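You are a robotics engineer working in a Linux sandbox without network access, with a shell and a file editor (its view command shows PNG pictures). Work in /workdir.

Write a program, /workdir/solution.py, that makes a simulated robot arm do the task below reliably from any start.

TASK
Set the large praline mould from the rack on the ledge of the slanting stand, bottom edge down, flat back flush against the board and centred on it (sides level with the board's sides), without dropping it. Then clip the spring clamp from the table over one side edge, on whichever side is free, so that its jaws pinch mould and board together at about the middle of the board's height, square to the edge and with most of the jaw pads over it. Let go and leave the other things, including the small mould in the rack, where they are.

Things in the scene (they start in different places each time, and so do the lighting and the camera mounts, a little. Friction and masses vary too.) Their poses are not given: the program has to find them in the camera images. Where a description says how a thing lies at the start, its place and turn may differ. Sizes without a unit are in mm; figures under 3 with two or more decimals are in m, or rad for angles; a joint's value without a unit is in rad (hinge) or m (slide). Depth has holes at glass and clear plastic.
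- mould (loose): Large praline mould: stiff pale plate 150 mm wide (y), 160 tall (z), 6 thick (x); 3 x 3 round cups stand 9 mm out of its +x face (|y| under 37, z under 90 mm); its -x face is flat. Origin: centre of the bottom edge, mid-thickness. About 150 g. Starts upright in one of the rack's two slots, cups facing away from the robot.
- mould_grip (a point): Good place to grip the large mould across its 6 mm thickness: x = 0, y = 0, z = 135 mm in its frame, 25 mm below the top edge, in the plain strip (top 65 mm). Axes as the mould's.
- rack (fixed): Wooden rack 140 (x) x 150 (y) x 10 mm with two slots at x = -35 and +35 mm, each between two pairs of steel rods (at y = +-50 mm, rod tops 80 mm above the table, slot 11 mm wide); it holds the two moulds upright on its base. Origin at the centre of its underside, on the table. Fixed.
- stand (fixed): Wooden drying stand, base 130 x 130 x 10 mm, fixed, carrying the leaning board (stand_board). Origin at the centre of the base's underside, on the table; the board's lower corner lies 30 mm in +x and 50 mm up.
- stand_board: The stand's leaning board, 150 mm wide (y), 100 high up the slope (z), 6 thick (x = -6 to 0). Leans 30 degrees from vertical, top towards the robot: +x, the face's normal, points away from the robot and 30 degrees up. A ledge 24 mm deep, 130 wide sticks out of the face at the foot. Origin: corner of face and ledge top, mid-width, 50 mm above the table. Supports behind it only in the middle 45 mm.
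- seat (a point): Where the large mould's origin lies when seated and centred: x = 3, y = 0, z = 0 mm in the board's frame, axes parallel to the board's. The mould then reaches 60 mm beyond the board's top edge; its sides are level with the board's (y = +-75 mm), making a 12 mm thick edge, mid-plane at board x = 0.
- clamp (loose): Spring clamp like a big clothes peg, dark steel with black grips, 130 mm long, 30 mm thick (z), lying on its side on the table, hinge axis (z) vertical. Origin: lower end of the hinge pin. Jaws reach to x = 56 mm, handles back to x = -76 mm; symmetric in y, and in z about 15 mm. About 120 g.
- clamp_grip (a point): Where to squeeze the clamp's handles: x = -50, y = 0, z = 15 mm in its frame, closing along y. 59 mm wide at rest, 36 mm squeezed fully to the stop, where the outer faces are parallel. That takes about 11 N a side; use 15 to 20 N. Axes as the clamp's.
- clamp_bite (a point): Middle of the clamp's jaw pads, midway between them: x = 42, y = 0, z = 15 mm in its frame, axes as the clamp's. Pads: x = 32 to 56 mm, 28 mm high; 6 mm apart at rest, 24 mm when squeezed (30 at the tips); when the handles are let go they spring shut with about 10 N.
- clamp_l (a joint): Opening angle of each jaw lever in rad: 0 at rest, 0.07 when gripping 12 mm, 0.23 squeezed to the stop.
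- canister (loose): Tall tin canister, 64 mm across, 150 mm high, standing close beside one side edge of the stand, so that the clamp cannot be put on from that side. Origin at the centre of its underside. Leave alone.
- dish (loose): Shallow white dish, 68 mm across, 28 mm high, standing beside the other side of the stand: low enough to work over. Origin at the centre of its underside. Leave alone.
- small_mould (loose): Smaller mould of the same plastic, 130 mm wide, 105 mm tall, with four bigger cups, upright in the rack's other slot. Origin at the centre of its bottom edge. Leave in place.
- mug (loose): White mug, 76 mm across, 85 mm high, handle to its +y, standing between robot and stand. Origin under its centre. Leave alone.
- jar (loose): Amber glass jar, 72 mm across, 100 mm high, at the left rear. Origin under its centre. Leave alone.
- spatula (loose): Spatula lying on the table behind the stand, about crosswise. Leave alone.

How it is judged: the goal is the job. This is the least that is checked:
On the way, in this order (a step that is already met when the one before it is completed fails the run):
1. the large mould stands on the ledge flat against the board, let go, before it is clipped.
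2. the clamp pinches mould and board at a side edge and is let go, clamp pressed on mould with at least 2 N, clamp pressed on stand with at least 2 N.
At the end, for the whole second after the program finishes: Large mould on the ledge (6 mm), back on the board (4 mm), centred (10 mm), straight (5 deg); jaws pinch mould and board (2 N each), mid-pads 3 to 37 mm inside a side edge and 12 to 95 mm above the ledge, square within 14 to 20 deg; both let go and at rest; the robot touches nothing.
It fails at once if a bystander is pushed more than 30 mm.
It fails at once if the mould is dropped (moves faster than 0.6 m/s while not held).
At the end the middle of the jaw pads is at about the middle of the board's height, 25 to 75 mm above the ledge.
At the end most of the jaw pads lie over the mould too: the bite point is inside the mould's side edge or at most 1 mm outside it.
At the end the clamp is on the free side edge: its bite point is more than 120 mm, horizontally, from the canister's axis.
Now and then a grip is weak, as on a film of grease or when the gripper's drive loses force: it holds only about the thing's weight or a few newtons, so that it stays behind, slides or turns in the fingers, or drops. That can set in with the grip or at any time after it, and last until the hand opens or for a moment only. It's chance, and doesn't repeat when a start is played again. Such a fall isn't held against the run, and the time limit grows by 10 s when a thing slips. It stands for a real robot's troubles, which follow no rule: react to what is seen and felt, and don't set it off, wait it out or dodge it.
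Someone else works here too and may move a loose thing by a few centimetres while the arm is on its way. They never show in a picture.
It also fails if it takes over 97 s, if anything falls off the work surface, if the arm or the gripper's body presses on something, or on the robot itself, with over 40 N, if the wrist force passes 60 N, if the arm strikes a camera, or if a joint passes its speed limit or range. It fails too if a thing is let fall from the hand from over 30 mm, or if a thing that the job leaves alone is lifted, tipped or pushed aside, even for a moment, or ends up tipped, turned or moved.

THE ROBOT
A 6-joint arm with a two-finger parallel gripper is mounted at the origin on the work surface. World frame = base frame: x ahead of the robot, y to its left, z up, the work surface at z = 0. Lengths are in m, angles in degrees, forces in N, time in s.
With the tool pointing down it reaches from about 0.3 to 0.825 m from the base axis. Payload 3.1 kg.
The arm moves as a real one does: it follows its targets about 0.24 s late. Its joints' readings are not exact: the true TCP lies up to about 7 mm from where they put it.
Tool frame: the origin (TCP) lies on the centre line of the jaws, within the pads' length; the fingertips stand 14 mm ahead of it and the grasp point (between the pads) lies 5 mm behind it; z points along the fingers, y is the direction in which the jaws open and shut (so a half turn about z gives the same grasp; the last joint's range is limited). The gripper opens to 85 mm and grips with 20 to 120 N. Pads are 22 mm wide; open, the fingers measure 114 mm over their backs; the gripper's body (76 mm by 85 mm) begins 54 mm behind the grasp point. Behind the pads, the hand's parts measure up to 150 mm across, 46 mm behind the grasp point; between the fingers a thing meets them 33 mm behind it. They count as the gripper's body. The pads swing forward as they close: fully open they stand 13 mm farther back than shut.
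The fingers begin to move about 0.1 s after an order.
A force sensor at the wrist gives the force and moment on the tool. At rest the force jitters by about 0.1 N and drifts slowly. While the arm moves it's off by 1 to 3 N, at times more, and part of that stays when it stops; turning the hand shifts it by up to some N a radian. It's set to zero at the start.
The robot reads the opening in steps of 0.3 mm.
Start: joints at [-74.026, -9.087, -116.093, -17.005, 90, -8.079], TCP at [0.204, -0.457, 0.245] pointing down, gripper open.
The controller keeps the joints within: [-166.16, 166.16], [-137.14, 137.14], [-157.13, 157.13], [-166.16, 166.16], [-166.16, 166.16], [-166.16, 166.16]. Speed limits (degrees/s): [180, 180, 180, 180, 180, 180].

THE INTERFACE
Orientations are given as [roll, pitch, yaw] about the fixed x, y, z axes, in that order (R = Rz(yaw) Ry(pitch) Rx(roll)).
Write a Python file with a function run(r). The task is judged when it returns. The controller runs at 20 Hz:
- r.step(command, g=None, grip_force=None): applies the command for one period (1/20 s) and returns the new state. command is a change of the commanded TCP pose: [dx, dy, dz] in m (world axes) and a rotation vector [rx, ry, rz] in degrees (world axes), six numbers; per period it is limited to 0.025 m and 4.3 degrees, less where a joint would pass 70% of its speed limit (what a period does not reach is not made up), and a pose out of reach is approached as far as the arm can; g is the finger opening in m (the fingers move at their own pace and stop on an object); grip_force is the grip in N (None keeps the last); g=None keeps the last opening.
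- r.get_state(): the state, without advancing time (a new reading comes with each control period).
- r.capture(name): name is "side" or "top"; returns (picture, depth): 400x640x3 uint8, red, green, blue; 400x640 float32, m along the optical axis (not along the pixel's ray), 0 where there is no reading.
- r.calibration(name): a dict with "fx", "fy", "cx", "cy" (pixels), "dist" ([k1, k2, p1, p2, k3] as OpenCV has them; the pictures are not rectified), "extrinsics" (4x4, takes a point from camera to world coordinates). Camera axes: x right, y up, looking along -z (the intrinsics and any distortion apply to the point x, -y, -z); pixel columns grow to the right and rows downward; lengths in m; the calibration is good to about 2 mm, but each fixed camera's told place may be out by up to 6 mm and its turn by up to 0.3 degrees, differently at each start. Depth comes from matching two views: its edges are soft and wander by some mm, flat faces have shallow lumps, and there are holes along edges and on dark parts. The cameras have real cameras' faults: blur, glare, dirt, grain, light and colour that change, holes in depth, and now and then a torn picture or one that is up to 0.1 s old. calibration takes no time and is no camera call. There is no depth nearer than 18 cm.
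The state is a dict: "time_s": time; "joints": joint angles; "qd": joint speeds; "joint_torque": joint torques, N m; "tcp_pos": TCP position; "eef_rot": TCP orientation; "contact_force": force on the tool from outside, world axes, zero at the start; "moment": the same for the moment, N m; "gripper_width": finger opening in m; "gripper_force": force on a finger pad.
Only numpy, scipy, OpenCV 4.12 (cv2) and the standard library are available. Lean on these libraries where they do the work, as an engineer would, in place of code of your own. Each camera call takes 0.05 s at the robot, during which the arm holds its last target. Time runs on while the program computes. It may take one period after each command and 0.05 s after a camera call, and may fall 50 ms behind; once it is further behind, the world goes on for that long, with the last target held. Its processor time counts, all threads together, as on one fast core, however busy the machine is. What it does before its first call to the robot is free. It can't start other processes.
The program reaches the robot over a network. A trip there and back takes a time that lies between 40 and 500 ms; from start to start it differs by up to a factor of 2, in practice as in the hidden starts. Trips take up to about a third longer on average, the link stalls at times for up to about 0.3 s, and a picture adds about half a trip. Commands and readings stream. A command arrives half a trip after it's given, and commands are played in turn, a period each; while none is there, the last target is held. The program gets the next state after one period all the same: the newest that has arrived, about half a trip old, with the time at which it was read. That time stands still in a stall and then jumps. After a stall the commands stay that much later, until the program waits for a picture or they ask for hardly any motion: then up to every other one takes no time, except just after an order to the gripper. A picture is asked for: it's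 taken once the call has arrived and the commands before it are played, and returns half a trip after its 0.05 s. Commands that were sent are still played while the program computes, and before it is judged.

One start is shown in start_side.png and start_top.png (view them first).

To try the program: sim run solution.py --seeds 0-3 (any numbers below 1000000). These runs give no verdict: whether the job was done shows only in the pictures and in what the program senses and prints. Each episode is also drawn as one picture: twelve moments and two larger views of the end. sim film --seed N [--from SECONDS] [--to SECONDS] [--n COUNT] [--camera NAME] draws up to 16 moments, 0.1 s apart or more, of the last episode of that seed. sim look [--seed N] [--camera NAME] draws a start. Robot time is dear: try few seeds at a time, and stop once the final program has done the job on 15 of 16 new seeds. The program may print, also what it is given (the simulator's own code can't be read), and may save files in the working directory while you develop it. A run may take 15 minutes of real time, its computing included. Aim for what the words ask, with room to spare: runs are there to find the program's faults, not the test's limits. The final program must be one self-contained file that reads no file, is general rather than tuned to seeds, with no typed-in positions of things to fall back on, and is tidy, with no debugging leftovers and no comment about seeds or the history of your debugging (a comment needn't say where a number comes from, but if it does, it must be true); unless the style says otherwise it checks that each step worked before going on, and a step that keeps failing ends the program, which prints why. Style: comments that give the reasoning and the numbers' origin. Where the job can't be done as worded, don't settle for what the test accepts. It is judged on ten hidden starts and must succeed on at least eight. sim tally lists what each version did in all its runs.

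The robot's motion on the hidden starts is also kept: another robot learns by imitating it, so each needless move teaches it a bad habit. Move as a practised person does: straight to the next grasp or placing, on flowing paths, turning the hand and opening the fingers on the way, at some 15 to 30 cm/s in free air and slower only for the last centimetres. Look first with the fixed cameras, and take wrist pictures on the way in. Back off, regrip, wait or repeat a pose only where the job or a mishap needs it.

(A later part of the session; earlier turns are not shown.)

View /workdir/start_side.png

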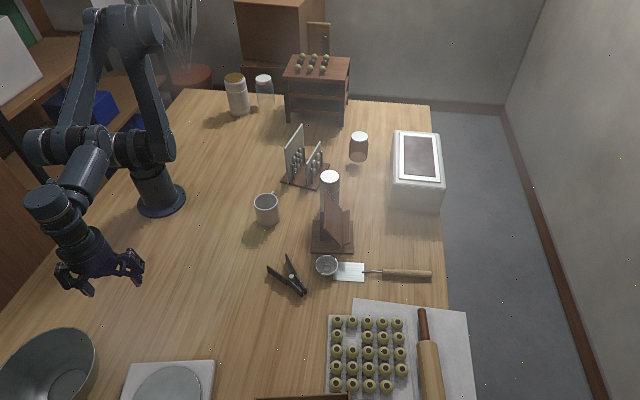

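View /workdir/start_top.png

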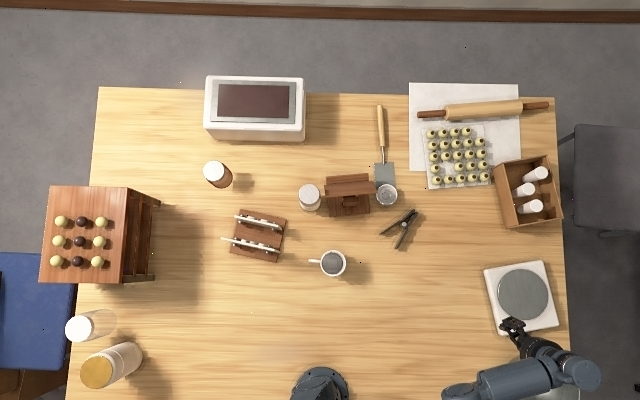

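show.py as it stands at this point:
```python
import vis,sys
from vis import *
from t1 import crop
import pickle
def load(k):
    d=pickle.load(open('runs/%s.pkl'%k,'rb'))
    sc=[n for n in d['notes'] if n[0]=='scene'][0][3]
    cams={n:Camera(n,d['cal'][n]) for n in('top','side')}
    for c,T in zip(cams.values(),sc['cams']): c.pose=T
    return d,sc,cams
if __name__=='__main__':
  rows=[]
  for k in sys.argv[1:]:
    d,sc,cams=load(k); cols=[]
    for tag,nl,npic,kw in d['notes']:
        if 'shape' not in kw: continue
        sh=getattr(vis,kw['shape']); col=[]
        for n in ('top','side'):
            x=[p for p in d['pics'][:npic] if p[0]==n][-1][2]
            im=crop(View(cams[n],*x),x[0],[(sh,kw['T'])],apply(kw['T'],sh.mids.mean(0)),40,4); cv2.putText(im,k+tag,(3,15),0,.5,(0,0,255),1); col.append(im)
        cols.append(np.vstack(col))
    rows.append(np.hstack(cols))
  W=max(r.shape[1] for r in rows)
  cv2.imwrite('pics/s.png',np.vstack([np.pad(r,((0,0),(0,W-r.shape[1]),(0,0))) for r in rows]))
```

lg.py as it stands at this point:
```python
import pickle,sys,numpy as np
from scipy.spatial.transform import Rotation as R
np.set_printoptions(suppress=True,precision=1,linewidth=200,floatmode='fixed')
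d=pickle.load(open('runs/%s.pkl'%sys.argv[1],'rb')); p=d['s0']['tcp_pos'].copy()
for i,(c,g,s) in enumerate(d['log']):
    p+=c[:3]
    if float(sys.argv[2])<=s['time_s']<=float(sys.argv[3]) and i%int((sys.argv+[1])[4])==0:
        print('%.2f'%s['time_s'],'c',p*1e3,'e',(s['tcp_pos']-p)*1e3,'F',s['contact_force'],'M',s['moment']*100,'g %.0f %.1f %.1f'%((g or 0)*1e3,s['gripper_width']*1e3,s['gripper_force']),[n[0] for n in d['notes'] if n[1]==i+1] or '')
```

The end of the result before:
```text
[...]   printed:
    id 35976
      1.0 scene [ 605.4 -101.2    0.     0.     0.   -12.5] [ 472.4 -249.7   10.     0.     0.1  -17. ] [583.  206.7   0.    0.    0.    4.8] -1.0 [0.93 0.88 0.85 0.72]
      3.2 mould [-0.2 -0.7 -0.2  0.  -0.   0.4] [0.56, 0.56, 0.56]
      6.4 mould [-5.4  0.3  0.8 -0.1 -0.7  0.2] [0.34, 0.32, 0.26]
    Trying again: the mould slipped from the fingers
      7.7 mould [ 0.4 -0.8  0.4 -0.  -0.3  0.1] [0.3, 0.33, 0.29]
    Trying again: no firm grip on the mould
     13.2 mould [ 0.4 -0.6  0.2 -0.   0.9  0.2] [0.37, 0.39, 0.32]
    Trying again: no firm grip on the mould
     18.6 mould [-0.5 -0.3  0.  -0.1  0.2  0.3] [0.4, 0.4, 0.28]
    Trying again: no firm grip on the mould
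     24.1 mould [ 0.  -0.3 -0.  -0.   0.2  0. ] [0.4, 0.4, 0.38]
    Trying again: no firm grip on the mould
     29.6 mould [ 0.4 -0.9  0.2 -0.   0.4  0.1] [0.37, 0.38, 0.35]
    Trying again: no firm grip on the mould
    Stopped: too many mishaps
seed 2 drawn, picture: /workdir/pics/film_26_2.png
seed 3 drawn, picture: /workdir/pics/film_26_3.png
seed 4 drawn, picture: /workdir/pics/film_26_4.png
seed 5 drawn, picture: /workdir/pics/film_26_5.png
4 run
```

View /workdir/pics/film_26_5.png

```bash
cd /workdir; python3 show.py 36124 37427 35087; python3 lg.py 35976 3 7 2; python3 lg.py 37427 12.5 24 2; python3 lg.py 35087 13 16 2
```

View /workdir/pics/s.png

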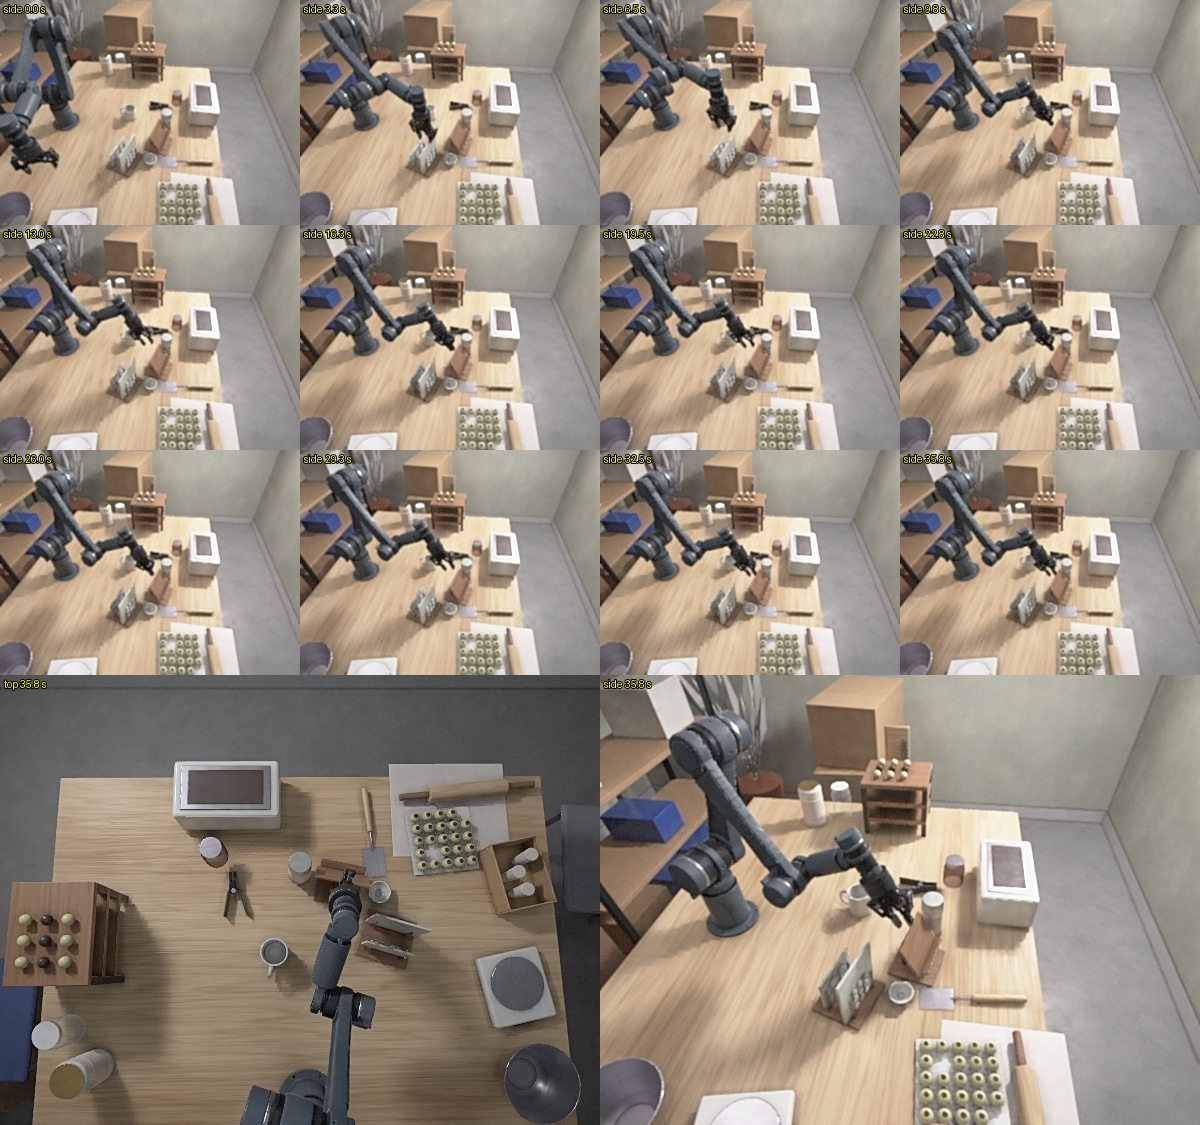

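```text
3.02 c [ 472.6 -247.4  210.8] e [-6.5 -4.2  5.3] F [ 1.9 -0.1  0.2] M [ 1.7 -7.8 -2.5] g 45 45.0 0.0 ['mould']
3.30 c [ 472.6 -247.4  210.3] e [-0.6 -1.5  5.2] F [ 0.8 -0.2  0.6] M [ 0.1 -5.5 -1.9] g 45 45.0 0.0 
3.40 c [ 472.5 -247.4  206.9] e [-0.3 -1.7  8.4] F [ 0.8 -0.3 -0.0] M [-1.8 -5.1 -1.8] g 45 45.0 0.0 
3.49 c [ 472.5 -247.5  198.9] e [-0.1 -1.8 16.3] F [ 0.5 -0.3 -0.2] M [-1.5 -3.3 -2.4] g 45 45.0 0.0 
3.60 c [ 472.4 -247.6  186.8] e [ 1.0 -2.4 28.3] F [ 0.4  0.3 -0.2] M [ 0.7 -2.6 -2.4] g 45 45.0 0.0 
3.68 c [ 472.3 -247.7  173.2] e [ 2.6 -3.4 41.0] F [1.3 0.2 1.1] M [-1.7 -6.6 -1.3] g 45 45.0 0.0 
3.81 c [ 472.2 -247.8  159.6] e [ 1.9 -2.7 42.7] F [ 1.2 -0.0 -0.6] M [ 0.4 -6.3 -1.4] g 45 45.0 0.0 
3.89 c [ 472.1 -247.9  147.6] e [ 1.4 -2.3 45.2] F [ 1.6  0.6 -1.3] M [ 0.1 -4.1 -1.1] g 45 45.0 0.0 
4.00 c [ 472.1 -248.0  139.5] e [ 1.7 -2.3 42.1] F [2.1 0.3 0.3] M [-1.0 -6.1 -2.6] g 45 45.0 0.0 
4.11 c [ 472.0 -248.0  136.2] e [ 1.7 -2.2 32.9] F [ 0.3  0.4 -0.0] M [-0.4 -7.5 -2.2] g 45 45.0 0.0 
4.19 c [ 472.0 -248.0  135.6] e [ 1.5 -2.2 24.2] F [ 1.1 -0.1  0.4] M [-1.2 -5.0 -2.7] g 45 45.0 0.0 
4.30 c [ 472.0 -248.0  135.6] e [ 1.2 -1.9 14.9] F [ 0.3 -0.2  0.5] M [-0.1 -6.9 -1.7] g 45 45.0 0.0 
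4.41 c [ 472.0 -248.0  135.6] e [ 0.8 -1.6  9.3] F [1.5 0.1 0.3] M [ 0.4 -6.9 -1.4] g 0 45.0 0.0 
4.49 c [ 472.0 -248.0  135.6] e [ 0.7 -1.6  7.2] F [0.8 0.2 0.2] M [ 1.2 -6.5 -1.3] g 0 45.0 0.0 
4.60 c [ 472.0 -248.0  135.6] e [ 0.6 -1.5  5.8] F [ 1.3 -0.1 -0.0] M [-1.8 -7.3 -2.5] g 0 33.0 0.0 
4.71 c [ 472.0 -248.0  135.6] e [ 0.5 -1.4  5.2] F [ 1.1 -0.1  0.1] M [-0.1 -7.2 -1.0] g 0 16.7 0.0 
4.80 c [ 472.0 -248.0  135.6] e [ 0.5 -1.4  5.1] F [ 1.8 -0.4 -0.9] M [ -9.9 -24.2  -2.5] g 0 5.7 31.1 
4.90 c [ 472.0 -248.0  136.6] e [ 0.5 -1.5  4.0] F [ 1.1 -0.3  0.1] M [-4.7 -9.6 -2.1] g 0 5.7 31.3 
4.99 c [ 472.0 -248.0  142.7] e [ 0.5 -1.5 -2.1] F [ 1.0 -0.2  0.2] M [-2.4 -3.9 -3.0] g 0 5.7 31.4 
5.10 c [ 472.1 -248.0  157.3] e [  0.4  -1.5 -16.7] F [ 1.2  0.1 -0.1] M [-1.2 -7.4 -2.4] g 0 5.7 12.1 
5.18 c [ 472.1 -248.1  179.0] e [  0.3  -1.5 -38.4] F [1.8 0.1 1.4] M [  8.8 -17.7  -2.6] g 0 6.0 11.1 
5.30 c [ 472.1 -248.1  203.5] e [ -2.4   0.1 -61.6] F [ 6.0 -1.8 -3.8] M [ -32.8 -118.6   -3.9] g 0 6.0 11.0 
5.39 c [ 472.1 -248.1  228.2] e [ -2.1  -0.4 -74.6] F [ 2.3  0.3 -2.1] M [ -7.5 -23.3  -2.8] g 0 6.0 3.0 
5.51 c [ 472.3 -247.1  252.9] e [ -1.9  -1.6 -79.0] F [ 0.4  0.2 -1.0] M [-2.3 -9.8 -2.2] g 0 5.7 9.8 
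5.60 c [ 473.2 -241.0  277.4] e [ -2.1  -8.2 -83.7] F [ 2.6  0.3 -1.3] M [-2.5 -6.3 -2.4] g 0 0.0 0.0 
5.70 c [ 473.2 -241.0  277.4] e [ -1.6  -8.6 -60.2] F [ 1.5 -0.7  0.1] M [-1.7 -6.8 -2.2] g 45 0.0 0.0 
5.80 c [ 473.2 -241.0  277.4] e [ -1.7  -8.4 -36.2] F [ 0.8 -0.8  2.3] M [-1.9 -4.5 -1.5] g 45 0.0 0.0 
5.90 c [ 473.2 -241.0  277.4] e [ -1.9  -7.6 -17.3] F [ 0.2 -0.4  2.2] M [ 1.0 -5.2 -1.2] g 45 12.0 0.0 
6.00 c [ 473.2 -241.0  277.4] e [-2.0 -5.5 -7.9] F [ 1.2 -0.7  0.1] M [ 0.5 -5.0 -2.0] g 45 27.0 0.0 
6.09 c [ 473.2 -241.0  277.4] e [-1.6 -4.2 -2.6] F [1.1 0.0 0.2] M [ 0.6 -3.8 -2.5] g 45 40.7 0.0 ['mould']
6.54 c [ 473.5 -240.0  277.1] e [-0.5 -2.9  4.3] F [ 1.2 -0.0 -0.3] M [ 0.7 -4.5 -0.7] g 45 45.0 0.0 
6.63 c [ 475.5 -234.4  275.2] e [-2.5 -8.4  6.4] F [ 1.1 -0.0 -0.1] M [ 1.0 -3.3 -2.6] g 45 45.0 0.0 
6.73 c [ 480.3 -221.0  270.5] e [ -7.1 -21.3  11.6] F [ 0.8 -0.6  0.1] M [-1.5 -3.6 -1.7] g 45 45.0 0.0 
6.83 c [ 487.4 -201.0  263.4] e [-12.3 -40.2  21.0] F [ 1.3 -0.8  0.5] M [-2.8 -3.0 -2.0] g 45 45.0 0.0 
6.92 c [ 495.5 -178.4  255.5] e [-19.6 -59.8  26.4] F [ 0.9 -0.3 -0.5] M [ 0.2 -0.4 -1.8] g 45 45.0 0.0 
12.53 c [424.0 257.6 186.2] e [  9.6 -29.2  58.4] F [-1.2 -1.4  1.4] M [0.7 6.8 1.4] g 85 84.9 0.0 
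12.62 c [423.8 258.0 161.9] e [  6.9 -20.6  75.5] F [-0.9 -0.5  0.8] M [1.2 3.1 0.2] g 85 84.9 0.0 
12.72 c [423.8 258.0 137.6] e [  4.8 -13.1  87.2] F [-0.1  2.3  0.4] M [1.6 2.8 0.8] g 85 84.9 0.0 
12.82 c [423.8 258.0 113.5] e [ 4.6 -7.0 95.1] F [-1.6 -0.6 -0.7] M [2.2 4.1 0.8] g 85 84.9 0.0 
12.93 c [423.8 258.0  92.1] e [ 3.6 -3.1 92.4] F [-0.1  1.6 -0.3] M [0.9 3.2 1.2] g 85 84.9 0.0 
12.99 c [423.8 258.0  77.8] e [ 3.3 -1.7 93.1] F [-0.6  0.6  0.5] M [ 2.6  6.0 -0.0] g 85 84.9 0.0 
13.12 c [423.8 258.0  71.8] e [ 3.6 -0.9 67.5] F [-1.8 -1.0  0.6] M [-1.2  2.0  1.1] g 85 84.9 0.0 
13.22 c [423.8 258.0  70.8] e [ 3.5 -0.8 46.8] F [-2.4 -0.6 -0.6] M [-2.5  1.0  0.6] g 85 84.9 0.0 ['mould', 'clamp']
13.84 c [421.1 261.6  68.8] e [ 3.0 -5.1  7.8] F [-1.4 -0.5 -0.2] M [-1.9  2.9 -0.9] g 85 84.9 0.0 
13.94 c [413.4 271.6  62.9] e [ 10.5 -15.1  13.0] F [-1.5 -0.3 -0.0] M [-0.3  2.5  0.7] g 85 84.9 0.0 
14.04 c [410.7 275.2  60.8] e [ 12.6 -18.1  13.8] F [-2.1  0.5  0.4] M [-1.2  1.9  1.3] g 85 84.9 0.0 
14.12 c [410.7 275.2  60.5] e [ 10.9 -16.5  11.6] F [-2.6  0.1  0.1] M [-1.5  0.8  0.2] g 85 84.9 0.0 
14.23 c [410.7 275.2  58.6] e [  6.7 -11.2  10.1] F [-1.4 -0.7 -0.5] M [1.0 3.1 0.1] g 85 84.9 0.0 
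14.33 c [410.7 275.2  54.0] e [ 3.0 -6.1 12.8] F [-1.0 -0.1 -0.1] M [0.8 3.2 0.5] g 85 84.9 0.0 
14.44 c [410.7 275.2  47.1] e [ 0.3 -2.0 18.0] F [-1.3 -0.0 -0.3] M [ 0.2  2.5 -0.8] g 85 84.9 0.0 
14.54 c [410.7 275.2  39.3] e [-0.7 -0.1 23.0] F [-1.5 -0.1  0.1] M [0.8 3.8 1.7] g 85 84.9 0.0 
14.65 c [410.7 275.2  31.5] e [-0.8 -0.0 25.7] F [-1.1 -1.0  0.2] M [-1.2  3.0 -0.4] g 85 84.9 0.0 
14.74 c [410.7 275.2  23.9] e [-0.7 -0.4 27.4] F [-1.9  0.8  0.4] M [-1.2  1.8 -0.4] g 85 84.9 0.0 
14.84 c [410.7 275.2  18.0] e [-0.6 -0.7 26.2] F [-1.9 -1.3  0.1] M [-1.4  1.7 -0.7] g 85 84.9 0.0 
14.93 c [410.7 275.2  14.8] e [-0.6 -0.9 23.2] F [-1.8 -0.6 -0.2] M [-0.5  2.6  1.0] g 85 84.9 0.0 
14.93 c [410.7 275.2  13.9] e [-0.6 -0.9 23.6] F [-2.0 -0.7  0.2] M [-0.4  2.7  0.6] g 85 84.9 0.0 
14.93 c [410.7 275.2  13.8] e [-0.6 -0.9 23.6] F [-2.0 -0.7  0.2] M [-0.4  2.7  0.6] g 85 84.9 0.0 
15.24 c [410.7 275.2  14.2] e [-0.6 -1.3  7.7] F [-1.8 -0.4 -0.1] M [0.3 1.9 0.8] g 0 84.9 0.0 
15.33 c [410.7 275.2  16.5] e [-0.4 -1.2  4.0] F [-1.2 -0.1 -0.3] M [0.7 1.9 0.4] g 0 84.9 0.0 
15.44 c [410.7 275.2  17.8] e [-0.4 -1.3  1.5] F [-1.4 -0.5 -0.2] M [-1.2  1.9 -0.3] g 0 84.9 0.0 
15.54 c [410.7 275.2  17.8] e [-0.6 -0.9  1.4] F [-1.5  0.4  0.2] M [12.4 12.7  0.2] g 0 72.9 0.3 
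15.64 c [410.7 275.2  17.8] e [ 0.2 -0.9  2.3] F [-3.9 -1.4 11.6] M [-23.4  75.0   2.0] g 0 58.7 9.8 
15.75 c [410.7 275.2  17.8] e [0.6 0.0 3.9] F [-8.4  2.7 15.5] M [ 97.0 137.2  13.6] g 0 42.3 16.6 
15.84 c [410.7 275.2  18.0] e [ 1.1 -0.3  4.3] F [-1.3  2.3  9.2] M [77.8  9.9 10.5] g 0 36.9 19.0 
15.93 c [410.7 275.2  21.0] e [ 1.0 -0.4  1.4] F [0.9 2.9 7.3] M [ 72.1 -38.6   4.3] g 0 36.9 18.2 
16.04 c [410.7 275.2  31.2] e [ 1.0 -0.5 -8.8] F [1.0 3.0 6.9] M [ 77.3 -39.3   0.7] g 0 36.9 18.2 
16.15 c [410.7 275.2  49.8] e [  0.7  -0.7 -27.4] F [1.4 2.3 4.8] M [ 57.8 -47.4  -3.0] g 0 36.9 18.3 
16.23 c [410.7 275.2  73.6] e [ -0.6  -1.5 -50.9] F [ 0.2 -0.5 -0.0] M [ 4.6 -9.4  1.4] g 0 36.6 19.0 
16.34 c [410.7 275.2  98.4] e [ -1.8  -2.5 -69.9] F [-0.7 -0.3 -3.0] M [-5.2  0.4 -4.7] g 0 35.2 20.2 
16.44 c [410.7 275.2 123.1] e [ -2.4  -4.8 -83.1] F [-1.7 -0.3 -1.8] M [-4.5  6.1  0.6] g 0 35.2 21.0 
16.55 c [410.7 275.2 147.9] e [ -2.8  -5.1 -89.0] F [-0.8 -0.7 -2.2] M [-2.0  7.0  0.1] g 0 35.2 21.0 
16.65 c [410.7 275.2 172.7] e [ -1.9  -4.7 -91.9] F [-2.0 -0.7 -0.8] M [-2.6  7.0  0.4] g 0 35.2 21.0 
16.74 c [410.9 274.2 197.3] e [ -1.7  -3.5 -95.2] F [-0.7 -1.2 -1.9] M [-3.2  7.3  1.0] g 0 35.2 21.0 
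16.84 c [412.3 268.0 219.1] e [ -2.7   2.9 -93.1] F [ 0.3  1.7 -2.7] M [-2.7  5.7 -0.3] g 0 35.2 21.0 
16.95 c [415.6 253.2 233.7] e [ -5.7  17.8 -81.4] F [-1.7  0.9 -0.6] M [-3.5  6.2 -0.1] g 0 35.2 21.0 
17.04 c [420.6 231.1 239.8] e [-10.3  39.3 -65.2] F [-1.0  0.8 -0.2] M [-3.0  5.9  0.1] g 0 35.2 20.9 
17.14 c [426.2 206.1 240.8] e [-15.4  61.4 -43.3] F [-0.7  1.2 -2.8] M [1.0 6.1 1.6] g 0 35.2 21.0 
17.24 c [431.9 181.0 240.8] e [-18.9  76.7 -24.7] F [-1.4 -0.6 -2.5] M [0.8 9.4 0.3] g 0 35.2 21.0 
17.35 c [437.6 155.9 240.8] e [-18.4  84.9  -7.4] F [-0.2 -1.0  1.1] M [0.5 1.9 0.7] g 0 35.2 21.0 
17.44 c [443.2 130.8 240.8] e [-20.7  90.7  -2.8] F [-2.4 -0.3 -3.0] M [-4.8 15.1 -0.3] g 0 35.2 21.0 
17.52 c [448.9 105.7 240.8] e [-21.9  96.8   0.0] F [-2.5 -0.4 -1.8] M [-4.6 14.8  0.4] g 0 35.2 21.0 
17.62 c [454.5  80.5 240.8] e [-22.0  97.9   1.5] F [-2.6 -0.2 -1.7] M [-5.0 18.4  1.4] g 0 35.2 21.0 
17.74 c [460.2  55.4 240.8] e [-20.8  93.6   2.2] F [ 0.1 -1.4 -0.6] M [-4.1 23.3  0.9] g 0 35.2 21.0 
17.83 c [465.8  30.3 240.8] e [-21.2  95.7   2.3] F [-2.5  1.9 -1.9] M [-6.3 25.4  1.1] g 0 35.2 21.0 
17.94 c [471.5   5.2 240.8] e [-20.7  93.8   2.4] F [-1.8 -0.1 -1.7] M [-7.0 27.7  0.7] g 0 35.2 21.0 
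18.04 c [477.2 -19.9 240.8] e [-20.7  93.8   2.4] F [-1.8 -1.1 -0.9] M [-5.2 31.0  0.8] g 0 35.2 21.0 
18.14 c [482.6 -44.0 240.8] e [-20.5  91.5   4.0] F [-1.0 -3.3 -1.2] M [-8.8 33.1 -0.2] g 0 35.2 21.0 
18.23 c [486.9 -62.9 240.8] e [-19.6  87.6   4.8] F [ 0.3 -1.0 -1.4] M [-7.2 38.2  0.9] g 0 35.2 21.1 
18.34 c [489.2 -73.3 240.8] e [-16.0  70.8   4.9] F [-0.9  1.4 -0.0] M [-8.8 40.8  0.4] g 0 35.2 21.1 
18.45 c [489.9 -76.3 240.8] e [-11.0  47.7   4.8] F [-1.4  0.4 -0.9] M [-8.1 41.6 -0.7] g 0 35.2 21.1 
18.52 c [492.0 -76.4 237.2] e [-10.0  30.7   8.3] F [ 1.3 -0.0 -0.6] M [-7.0 43.0 -0.4] g 0 35.2 21.1 
18.62 c [497.9 -76.2 227.0] e [-13.4  10.3  18.4] F [-0.9 -3.2 -1.4] M [-29.1  46.2 -11.8] g 0 35.2 21.1 
18.74 c [500.0 -76.1 223.4] e [-13.3  -0.6  22.0] F [-1.5 -1.2 -2.4] M [-14.2  47.6  -4.7] g 0 35.2 21.1 
18.84 c [500.0 -76.1 223.4] e [-10.6  -3.8  19.8] F [-2.1 -0.9 -1.1] M [-6.0 46.0  2.1] g 0 35.2 21.1 
18.94 c [500.0 -76.1 223.4] e [-7.5 -5.3 13.1] F [-1.0 -0.5 -1.1] M [-7.8 48.5  0.6] g 0 35.2 21.1 
19.04 c [500.0 -76.1 223.4] e [-5.1 -5.6  7.7] F [-1.1 -0.6 -2.1] M [-7.1 48.4  0.2] g 0 35.2 21.1 
19.14 c [500.0 -76.1 223.4] e [-3.7 -5.6  4.6] F [-1.0 -1.3 -2.6] M [-10.6  48.2  -1.8] g 0 35.2 21.1 
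19.24 c [500.0 -76.1 223.4] e [-2.8 -4.5  3.2] F [-1.1 -1.3 -1.5] M [-7.7 48.1  0.5] g 0 35.2 21.1 
19.35 c [500.0 -76.1 223.4] e [-1.9 -3.3  2.9] F [-1.5 -1.4 -1.7] M [-9.9 50.1 -0.3] g 0 35.2 21.1 ['heldclamp', 'h']
19.82 c [499.0 -75.9 223.2] e [ 0.8 -2.0  4.5] F [-1.1 -1.2 -1.7] M [-8.7 48.3  0.7] g 0 35.2 21.1 
19.94 c [497.1 -75.5 221.2] e [ 2.8 -2.4  6.6] F [-1.6 -1.2 -1.6] M [-10.4  49.1  -0.3] g 0 35.2 21.1 
20.02 c [499.5 -75.2 215.0] e [ 0.7 -1.4 13.0] F [-1.7 -0.7 -1.5] M [-8.7 48.2  1.0] g 0 35.2 21.1 
20.13 c [505.0 -75.0 205.5] e [-4.6  0.4 21.9] F [-1.2 -1.0 -2.0] M [-10.1  49.2   1.0] g 0 35.2 21.1 
20.23 c [511.2 -74.8 194.7] e [-10.2  -0.2  32.2] F [-1.3 -1.0  0.9] M [-11.2  34.6  -0.0] g 0 35.2 21.1 
20.33 c [517.5 -74.5 183.9] e [-14.9  -1.1  36.0] F [-1.6 -1.0 -1.3] M [-14.7  46.2  -1.7] g 0 35.2 21.1 
20.43 c [523.7 -74.3 173.1] e [-18.5  -1.5  36.3] F [-1.2 -1.6 -1.7] M [-13.5  47.7   0.7] g 0 35.2 21.1 
20.53 c [530.0 -74.1 162.3] e [-20.3  -2.9  36.5] F [-0.8 -1.7 -1.0] M [-16.2  48.2  -0.1] g 0 35.2 21.1 
20.63 c [536.2 -73.9 151.4] e [-20.6  -3.2  37.3] F [-0.9 -0.8 -2.4] M [-15.3  48.7  -0.9] g 0 35.2 21.1 
20.74 c [542.5 -73.7 140.6] e [-20.1  -2.9  36.9] F [-2.5 -2.0 -1.8] M [-14.1  47.7   0.5] g 0 35.2 21.1 
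20.83 c [548.7 -73.5 129.8] e [-20.6  -3.0  38.0] F [-0.4 -1.6 -1.1] M [-14.7  48.8  -0.5] g 0 35.2 21.1 
20.93 c [555.0 -73.2 119.0] e [-20.6  -3.1  38.2] F [-0.2 -0.7 -0.7] M [-14.7  47.7  -0.2] g 0 35.2 21.1 
21.03 c [561.0 -73.0 108.6] e [-20.3  -3.1  37.9] F [-1.6 -0.4 -2.0] M [-14.4  47.6  -0.1] g 0 35.2 21.1 
21.13 c [565.7 -72.9 100.4] e [-18.7  -3.1  35.2] F [-0.1 -0.3 -1.4] M [-14.1  48.1   0.7] g 0 35.2 21.1 
21.23 c [568.2 -72.8  96.0] e [-15.2  -3.0  29.1] F [-0.8  0.1 -2.0] M [-14.7  49.0  -0.0] g 0 35.2 21.1 
21.32 c [569.0 -72.7  94.7] e [-11.3  -2.8  22.1] F [-1.0 -0.3 -2.7] M [-13.5  47.9   0.8] g 0 35.2 21.1 
21.44 c [569.0 -72.7  94.6] e [-6.1 -2.6 12.5] F [-1.6  0.2 -2.0] M [-12.7  49.8   0.4] g 0 35.2 21.1 
21.53 c [569.0 -72.7  94.6] e [-3.5 -2.6  8.5] F [-1.7 -0.8 -2.0] M [-15.0  49.0   0.6] g 0 35.2 21.1 
21.62 c [569.0 -72.7  94.6] e [-2.0 -2.4  6.6] F [-1.2 -1.0 -2.0] M [-15.7  48.7   1.4] g 0 35.2 21.1 
22.07 c [569.0 -72.7  94.6] e [-0.1 -1.8  4.6] F [-1.1 -0.8 -1.7] M [-14.2  48.8   0.7] g 39 35.2 21.1 
22.17 c [569.0 -72.7  94.6] e [-0.1 -1.9  4.5] F [-1.2 -1.0 -1.8] M [-14.2  48.8   0.6] g 46 35.2 21.1 
22.27 c [569.0 -72.7  94.6] e [-0.1 -1.8  4.5] F [-1.5 -0.8 -1.4] M [-12.1  50.4   1.0] g 53 41.5 7.8 
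22.38 c [569.0 -72.7  94.6] e [-0.1 -1.8  4.5] F [-1.3 -0.2 -1.5] M [-4.0 49.2  5.0] g 60 47.2 6.9 
22.47 c [569.0 -72.7  94.6] e [-0.1 -1.8  4.5] F [-1.3 -0.1 -0.9] M [-2.2 43.4  3.6] g 64 53.2 6.4 
22.57 c [569.0 -72.7  94.6] e [ 0.1 -1.7  4.8] F [-1.3 -1.1  0.1] M [-7.4 36.0 -1.2] g 64 60.1 0.0 
22.68 c [567.7 -72.9  96.8] e [ 1.5 -1.5  2.7] F [-1.4 -1.2 -0.3] M [-6.1 36.4 -0.2] g 64 63.9 0.0 
22.76 c [561.3 -73.9 107.9] e [ 7.9 -0.6 -8.3] F [-1.0 -0.8 -0.3] M [-5.5 35.6  0.1] g 64 63.9 0.0 
22.87 c [549.7 -75.7 127.9] e [ 19.5   1.2 -28.3] F [-1.1 -0.8 -1.3] M [-5.5 36.6 -0.1] g 64 63.9 0.0 
22.97 c [537.1 -77.6 149.6] e [ 30.8   3.0 -44.8] F [-0.5 -0.7 -0.6] M [-5.1 33.7 -0.0] g 64 63.9 0.0 
23.06 c [527.6 -79.0 165.9] e [ 34.7   3.5 -51.3] F [-1.3 -0.2 -1.4] M [-6.5 36.8  0.6] g 64 63.9 0.0 
23.16 c [524.2 -79.5 171.8] e [ 29.7   2.5 -40.4] F [-0.0 -1.7 -0.6] M [-5.8 35.4  0.5] g 64 63.9 0.0 
23.64 c [524.0 -79.6 172.2] e [ 2.5 -1.2  3.8] F [-1.0 -0.9 -0.3] M [-5.4 36.7  0.6] g 64 63.9 0.0 
23.73 c [524.0 -79.6 172.2] e [ 1.4 -1.5  4.1] F [-1.0 -0.8 -0.6] M [-5.5 37.1  0.3] g 64 63.9 0.0 
23.85 c [524.0 -79.6 172.2] e [ 0.6 -1.8  4.4] F [-1.1 -0.6 -0.6] M [-5.6 37.3  0.0] g 64 63.9 0.0 
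23.94 c [524.0 -79.6 172.2] e [ 0.3 -1.9  4.4] F [-1.1 -0.7 -0.3] M [-6.3 35.5  0.5] g 64 63.9 0.0 
13.39 c [557.6 321.1  70.5] e [ 0.3 -1.9  5.8] F [-0.3  0.8  0.1] M [2.0 1.7 0.1] g 85 84.9 0.0 
13.49 c [557.6 321.1  68.6] e [ 0.1 -1.9  7.2] F [-0.2  0.5  0.2] M [ 2.0  1.6 -1.1] g 85 84.9 0.0 
13.57 c [557.6 321.1  64.2] e [ 0.1 -2.0 11.4] F [-0.1  0.5 -0.0] M [0.3 0.7 0.3] g 85 84.9 0.0 
13.69 c [557.6 321.2  57.5] e [ 0.1 -2.0 17.2] F [-0.3  0.9  0.4] M [ 0.3  2.0 -0.7] g 85 84.9 0.0 
13.79 c [557.6 321.3  49.9] e [ 0.1 -2.0 22.5] F [-0.5 -0.2  0.1] M [ 2.2 -0.5 -0.8] g 85 84.9 0.0 
13.89 c [557.6 321.4  42.3] e [ 0.1 -2.1 25.8] F [ 0.1  0.7 -0.1] M [ 1.6  1.6 -0.7] g 85 84.9 0.0 
13.98 c [557.6 321.5  34.7] e [ 0.0 -2.2 28.0] F [-0.4  1.2  1.0] M [2.1 1.4 0.3] g 85 84.9 0.0 
14.07 c [557.6 321.6  27.2] e [-0.0 -2.2 29.9] F [ 0.7  1.4 -0.2] M [2.0 1.6 1.2] g 85 84.9 0.0 
14.18 c [557.6 321.7  20.5] e [-0.0 -2.2 28.2] F [0.1 0.2 0.5] M [2.0 0.8 0.2] g 85 84.9 0.0 
14.29 c [557.6 321.7  16.0] e [-0.0 -2.2 24.7] F [-0.8  0.3 -0.8] M [1.7 1.1 0.8] g 85 84.9 0.0 
14.38 c [557.6 321.7  14.1] e [-0.0 -2.1 19.9] F [-0.4  0.1  0.3] M [ 0.8  0.8 -0.3] g 85 84.9 0.0 
14.48 c [557.6 321.7  13.8] e [-0.1 -2.1 13.9] F [-0.2 -0.4  1.2] M [ 2.8  1.0 -1.0] g 85 84.9 0.0 
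14.59 c [557.6 321.7  14.2] e [-0.1 -2.0  8.8] F [-0.6  0.1  0.3] M [0.3 0.8 1.4] g 0 84.9 0.0 
14.69 c [557.6 321.7  16.5] e [ 0.2 -1.8  4.7] F [-5.1 -1.5  4.7] M [-16.0  28.6  -4.4] g 0 84.9 0.2 
14.78 c [557.6 321.7  17.8] e [-0.1 -1.8  1.8] F [-0.5 -0.1 -0.7] M [ 0.9  4.1 -0.4] g 0 79.4 0.0 
14.88 c [557.6 321.7  17.8] e [ 0.0 -1.7  1.8] F [0.3 0.7 0.4] M [ 2.4 -1.9 -0.6] g 0 65.8 0.0 
14.98 c [557.6 321.7  17.8] e [ 0.8 -0.6  3.6] F [-0.1  1.5 14.6] M [19.4  5.0 -1.7] g 0 51.1 11.6 
15.08 c [557.6 321.7  17.8] e [ 1.0 -0.6  3.9] F [ 3.5  2.6 13.8] M [ 38.9 -71.6  10.2] g 0 35.8 16.8 
15.18 c [557.6 321.7  18.9] e [ 0.9 -0.6  3.1] F [ 3.8  2.9 11.6] M [ 45.1 -93.5  14.0] g 0 34.9 22.7 
15.28 c [557.6 321.7  25.0] e [ 1.0 -0.6 -3.0] F [ 4.0  3.0 10.8] M [ 44.3 -88.4  13.8] g 0 34.9 22.6 
15.39 c [557.6 321.7  39.6] e [  0.8  -0.6 -17.6] F [3.5 2.6 7.8] M [ 36.8 -74.6  10.5] g 0 34.9 22.5 
15.49 c [557.6 321.7  61.4] e [ -0.4  -1.3 -39.3] F [1.0 1.6 0.9] M [  8.4 -19.7   5.3] g 0 34.9 21.6 
15.58 c [557.6 321.7  86.0] e [ -2.3  -2.1 -60.2] F [-0.4  0.4 -2.8] M [ 8.9  4.2 -0.8] g 0 34.9 21.2 
15.69 c [557.6 321.7 110.8] e [ -2.9  -2.4 -70.4] F [-1.0  0.1 -0.7] M [ 8.2 -0.7 -0.2] g 0 34.9 21.2 
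15.79 c [557.6 321.7 135.5] e [ -4.1  -2.9 -78.1] F [-1.0  0.0 -2.4] M [ 6.6  3.3 -0.6] g 0 34.9 21.2 
15.88 c [557.6 321.7 160.3] e [ -3.4  -2.6 -84.4] F [ 1.2 -0.3 -0.8] M [ 7.1 -0.0  0.7] g 0 34.9 21.2 
15.98 c [557.5 320.9 185.1] e [ -2.8  -1.5 -83.8] F [-0.8 -0.7 -2.0] M [6.3 0.9 0.7] g 0 34.9 21.2
```

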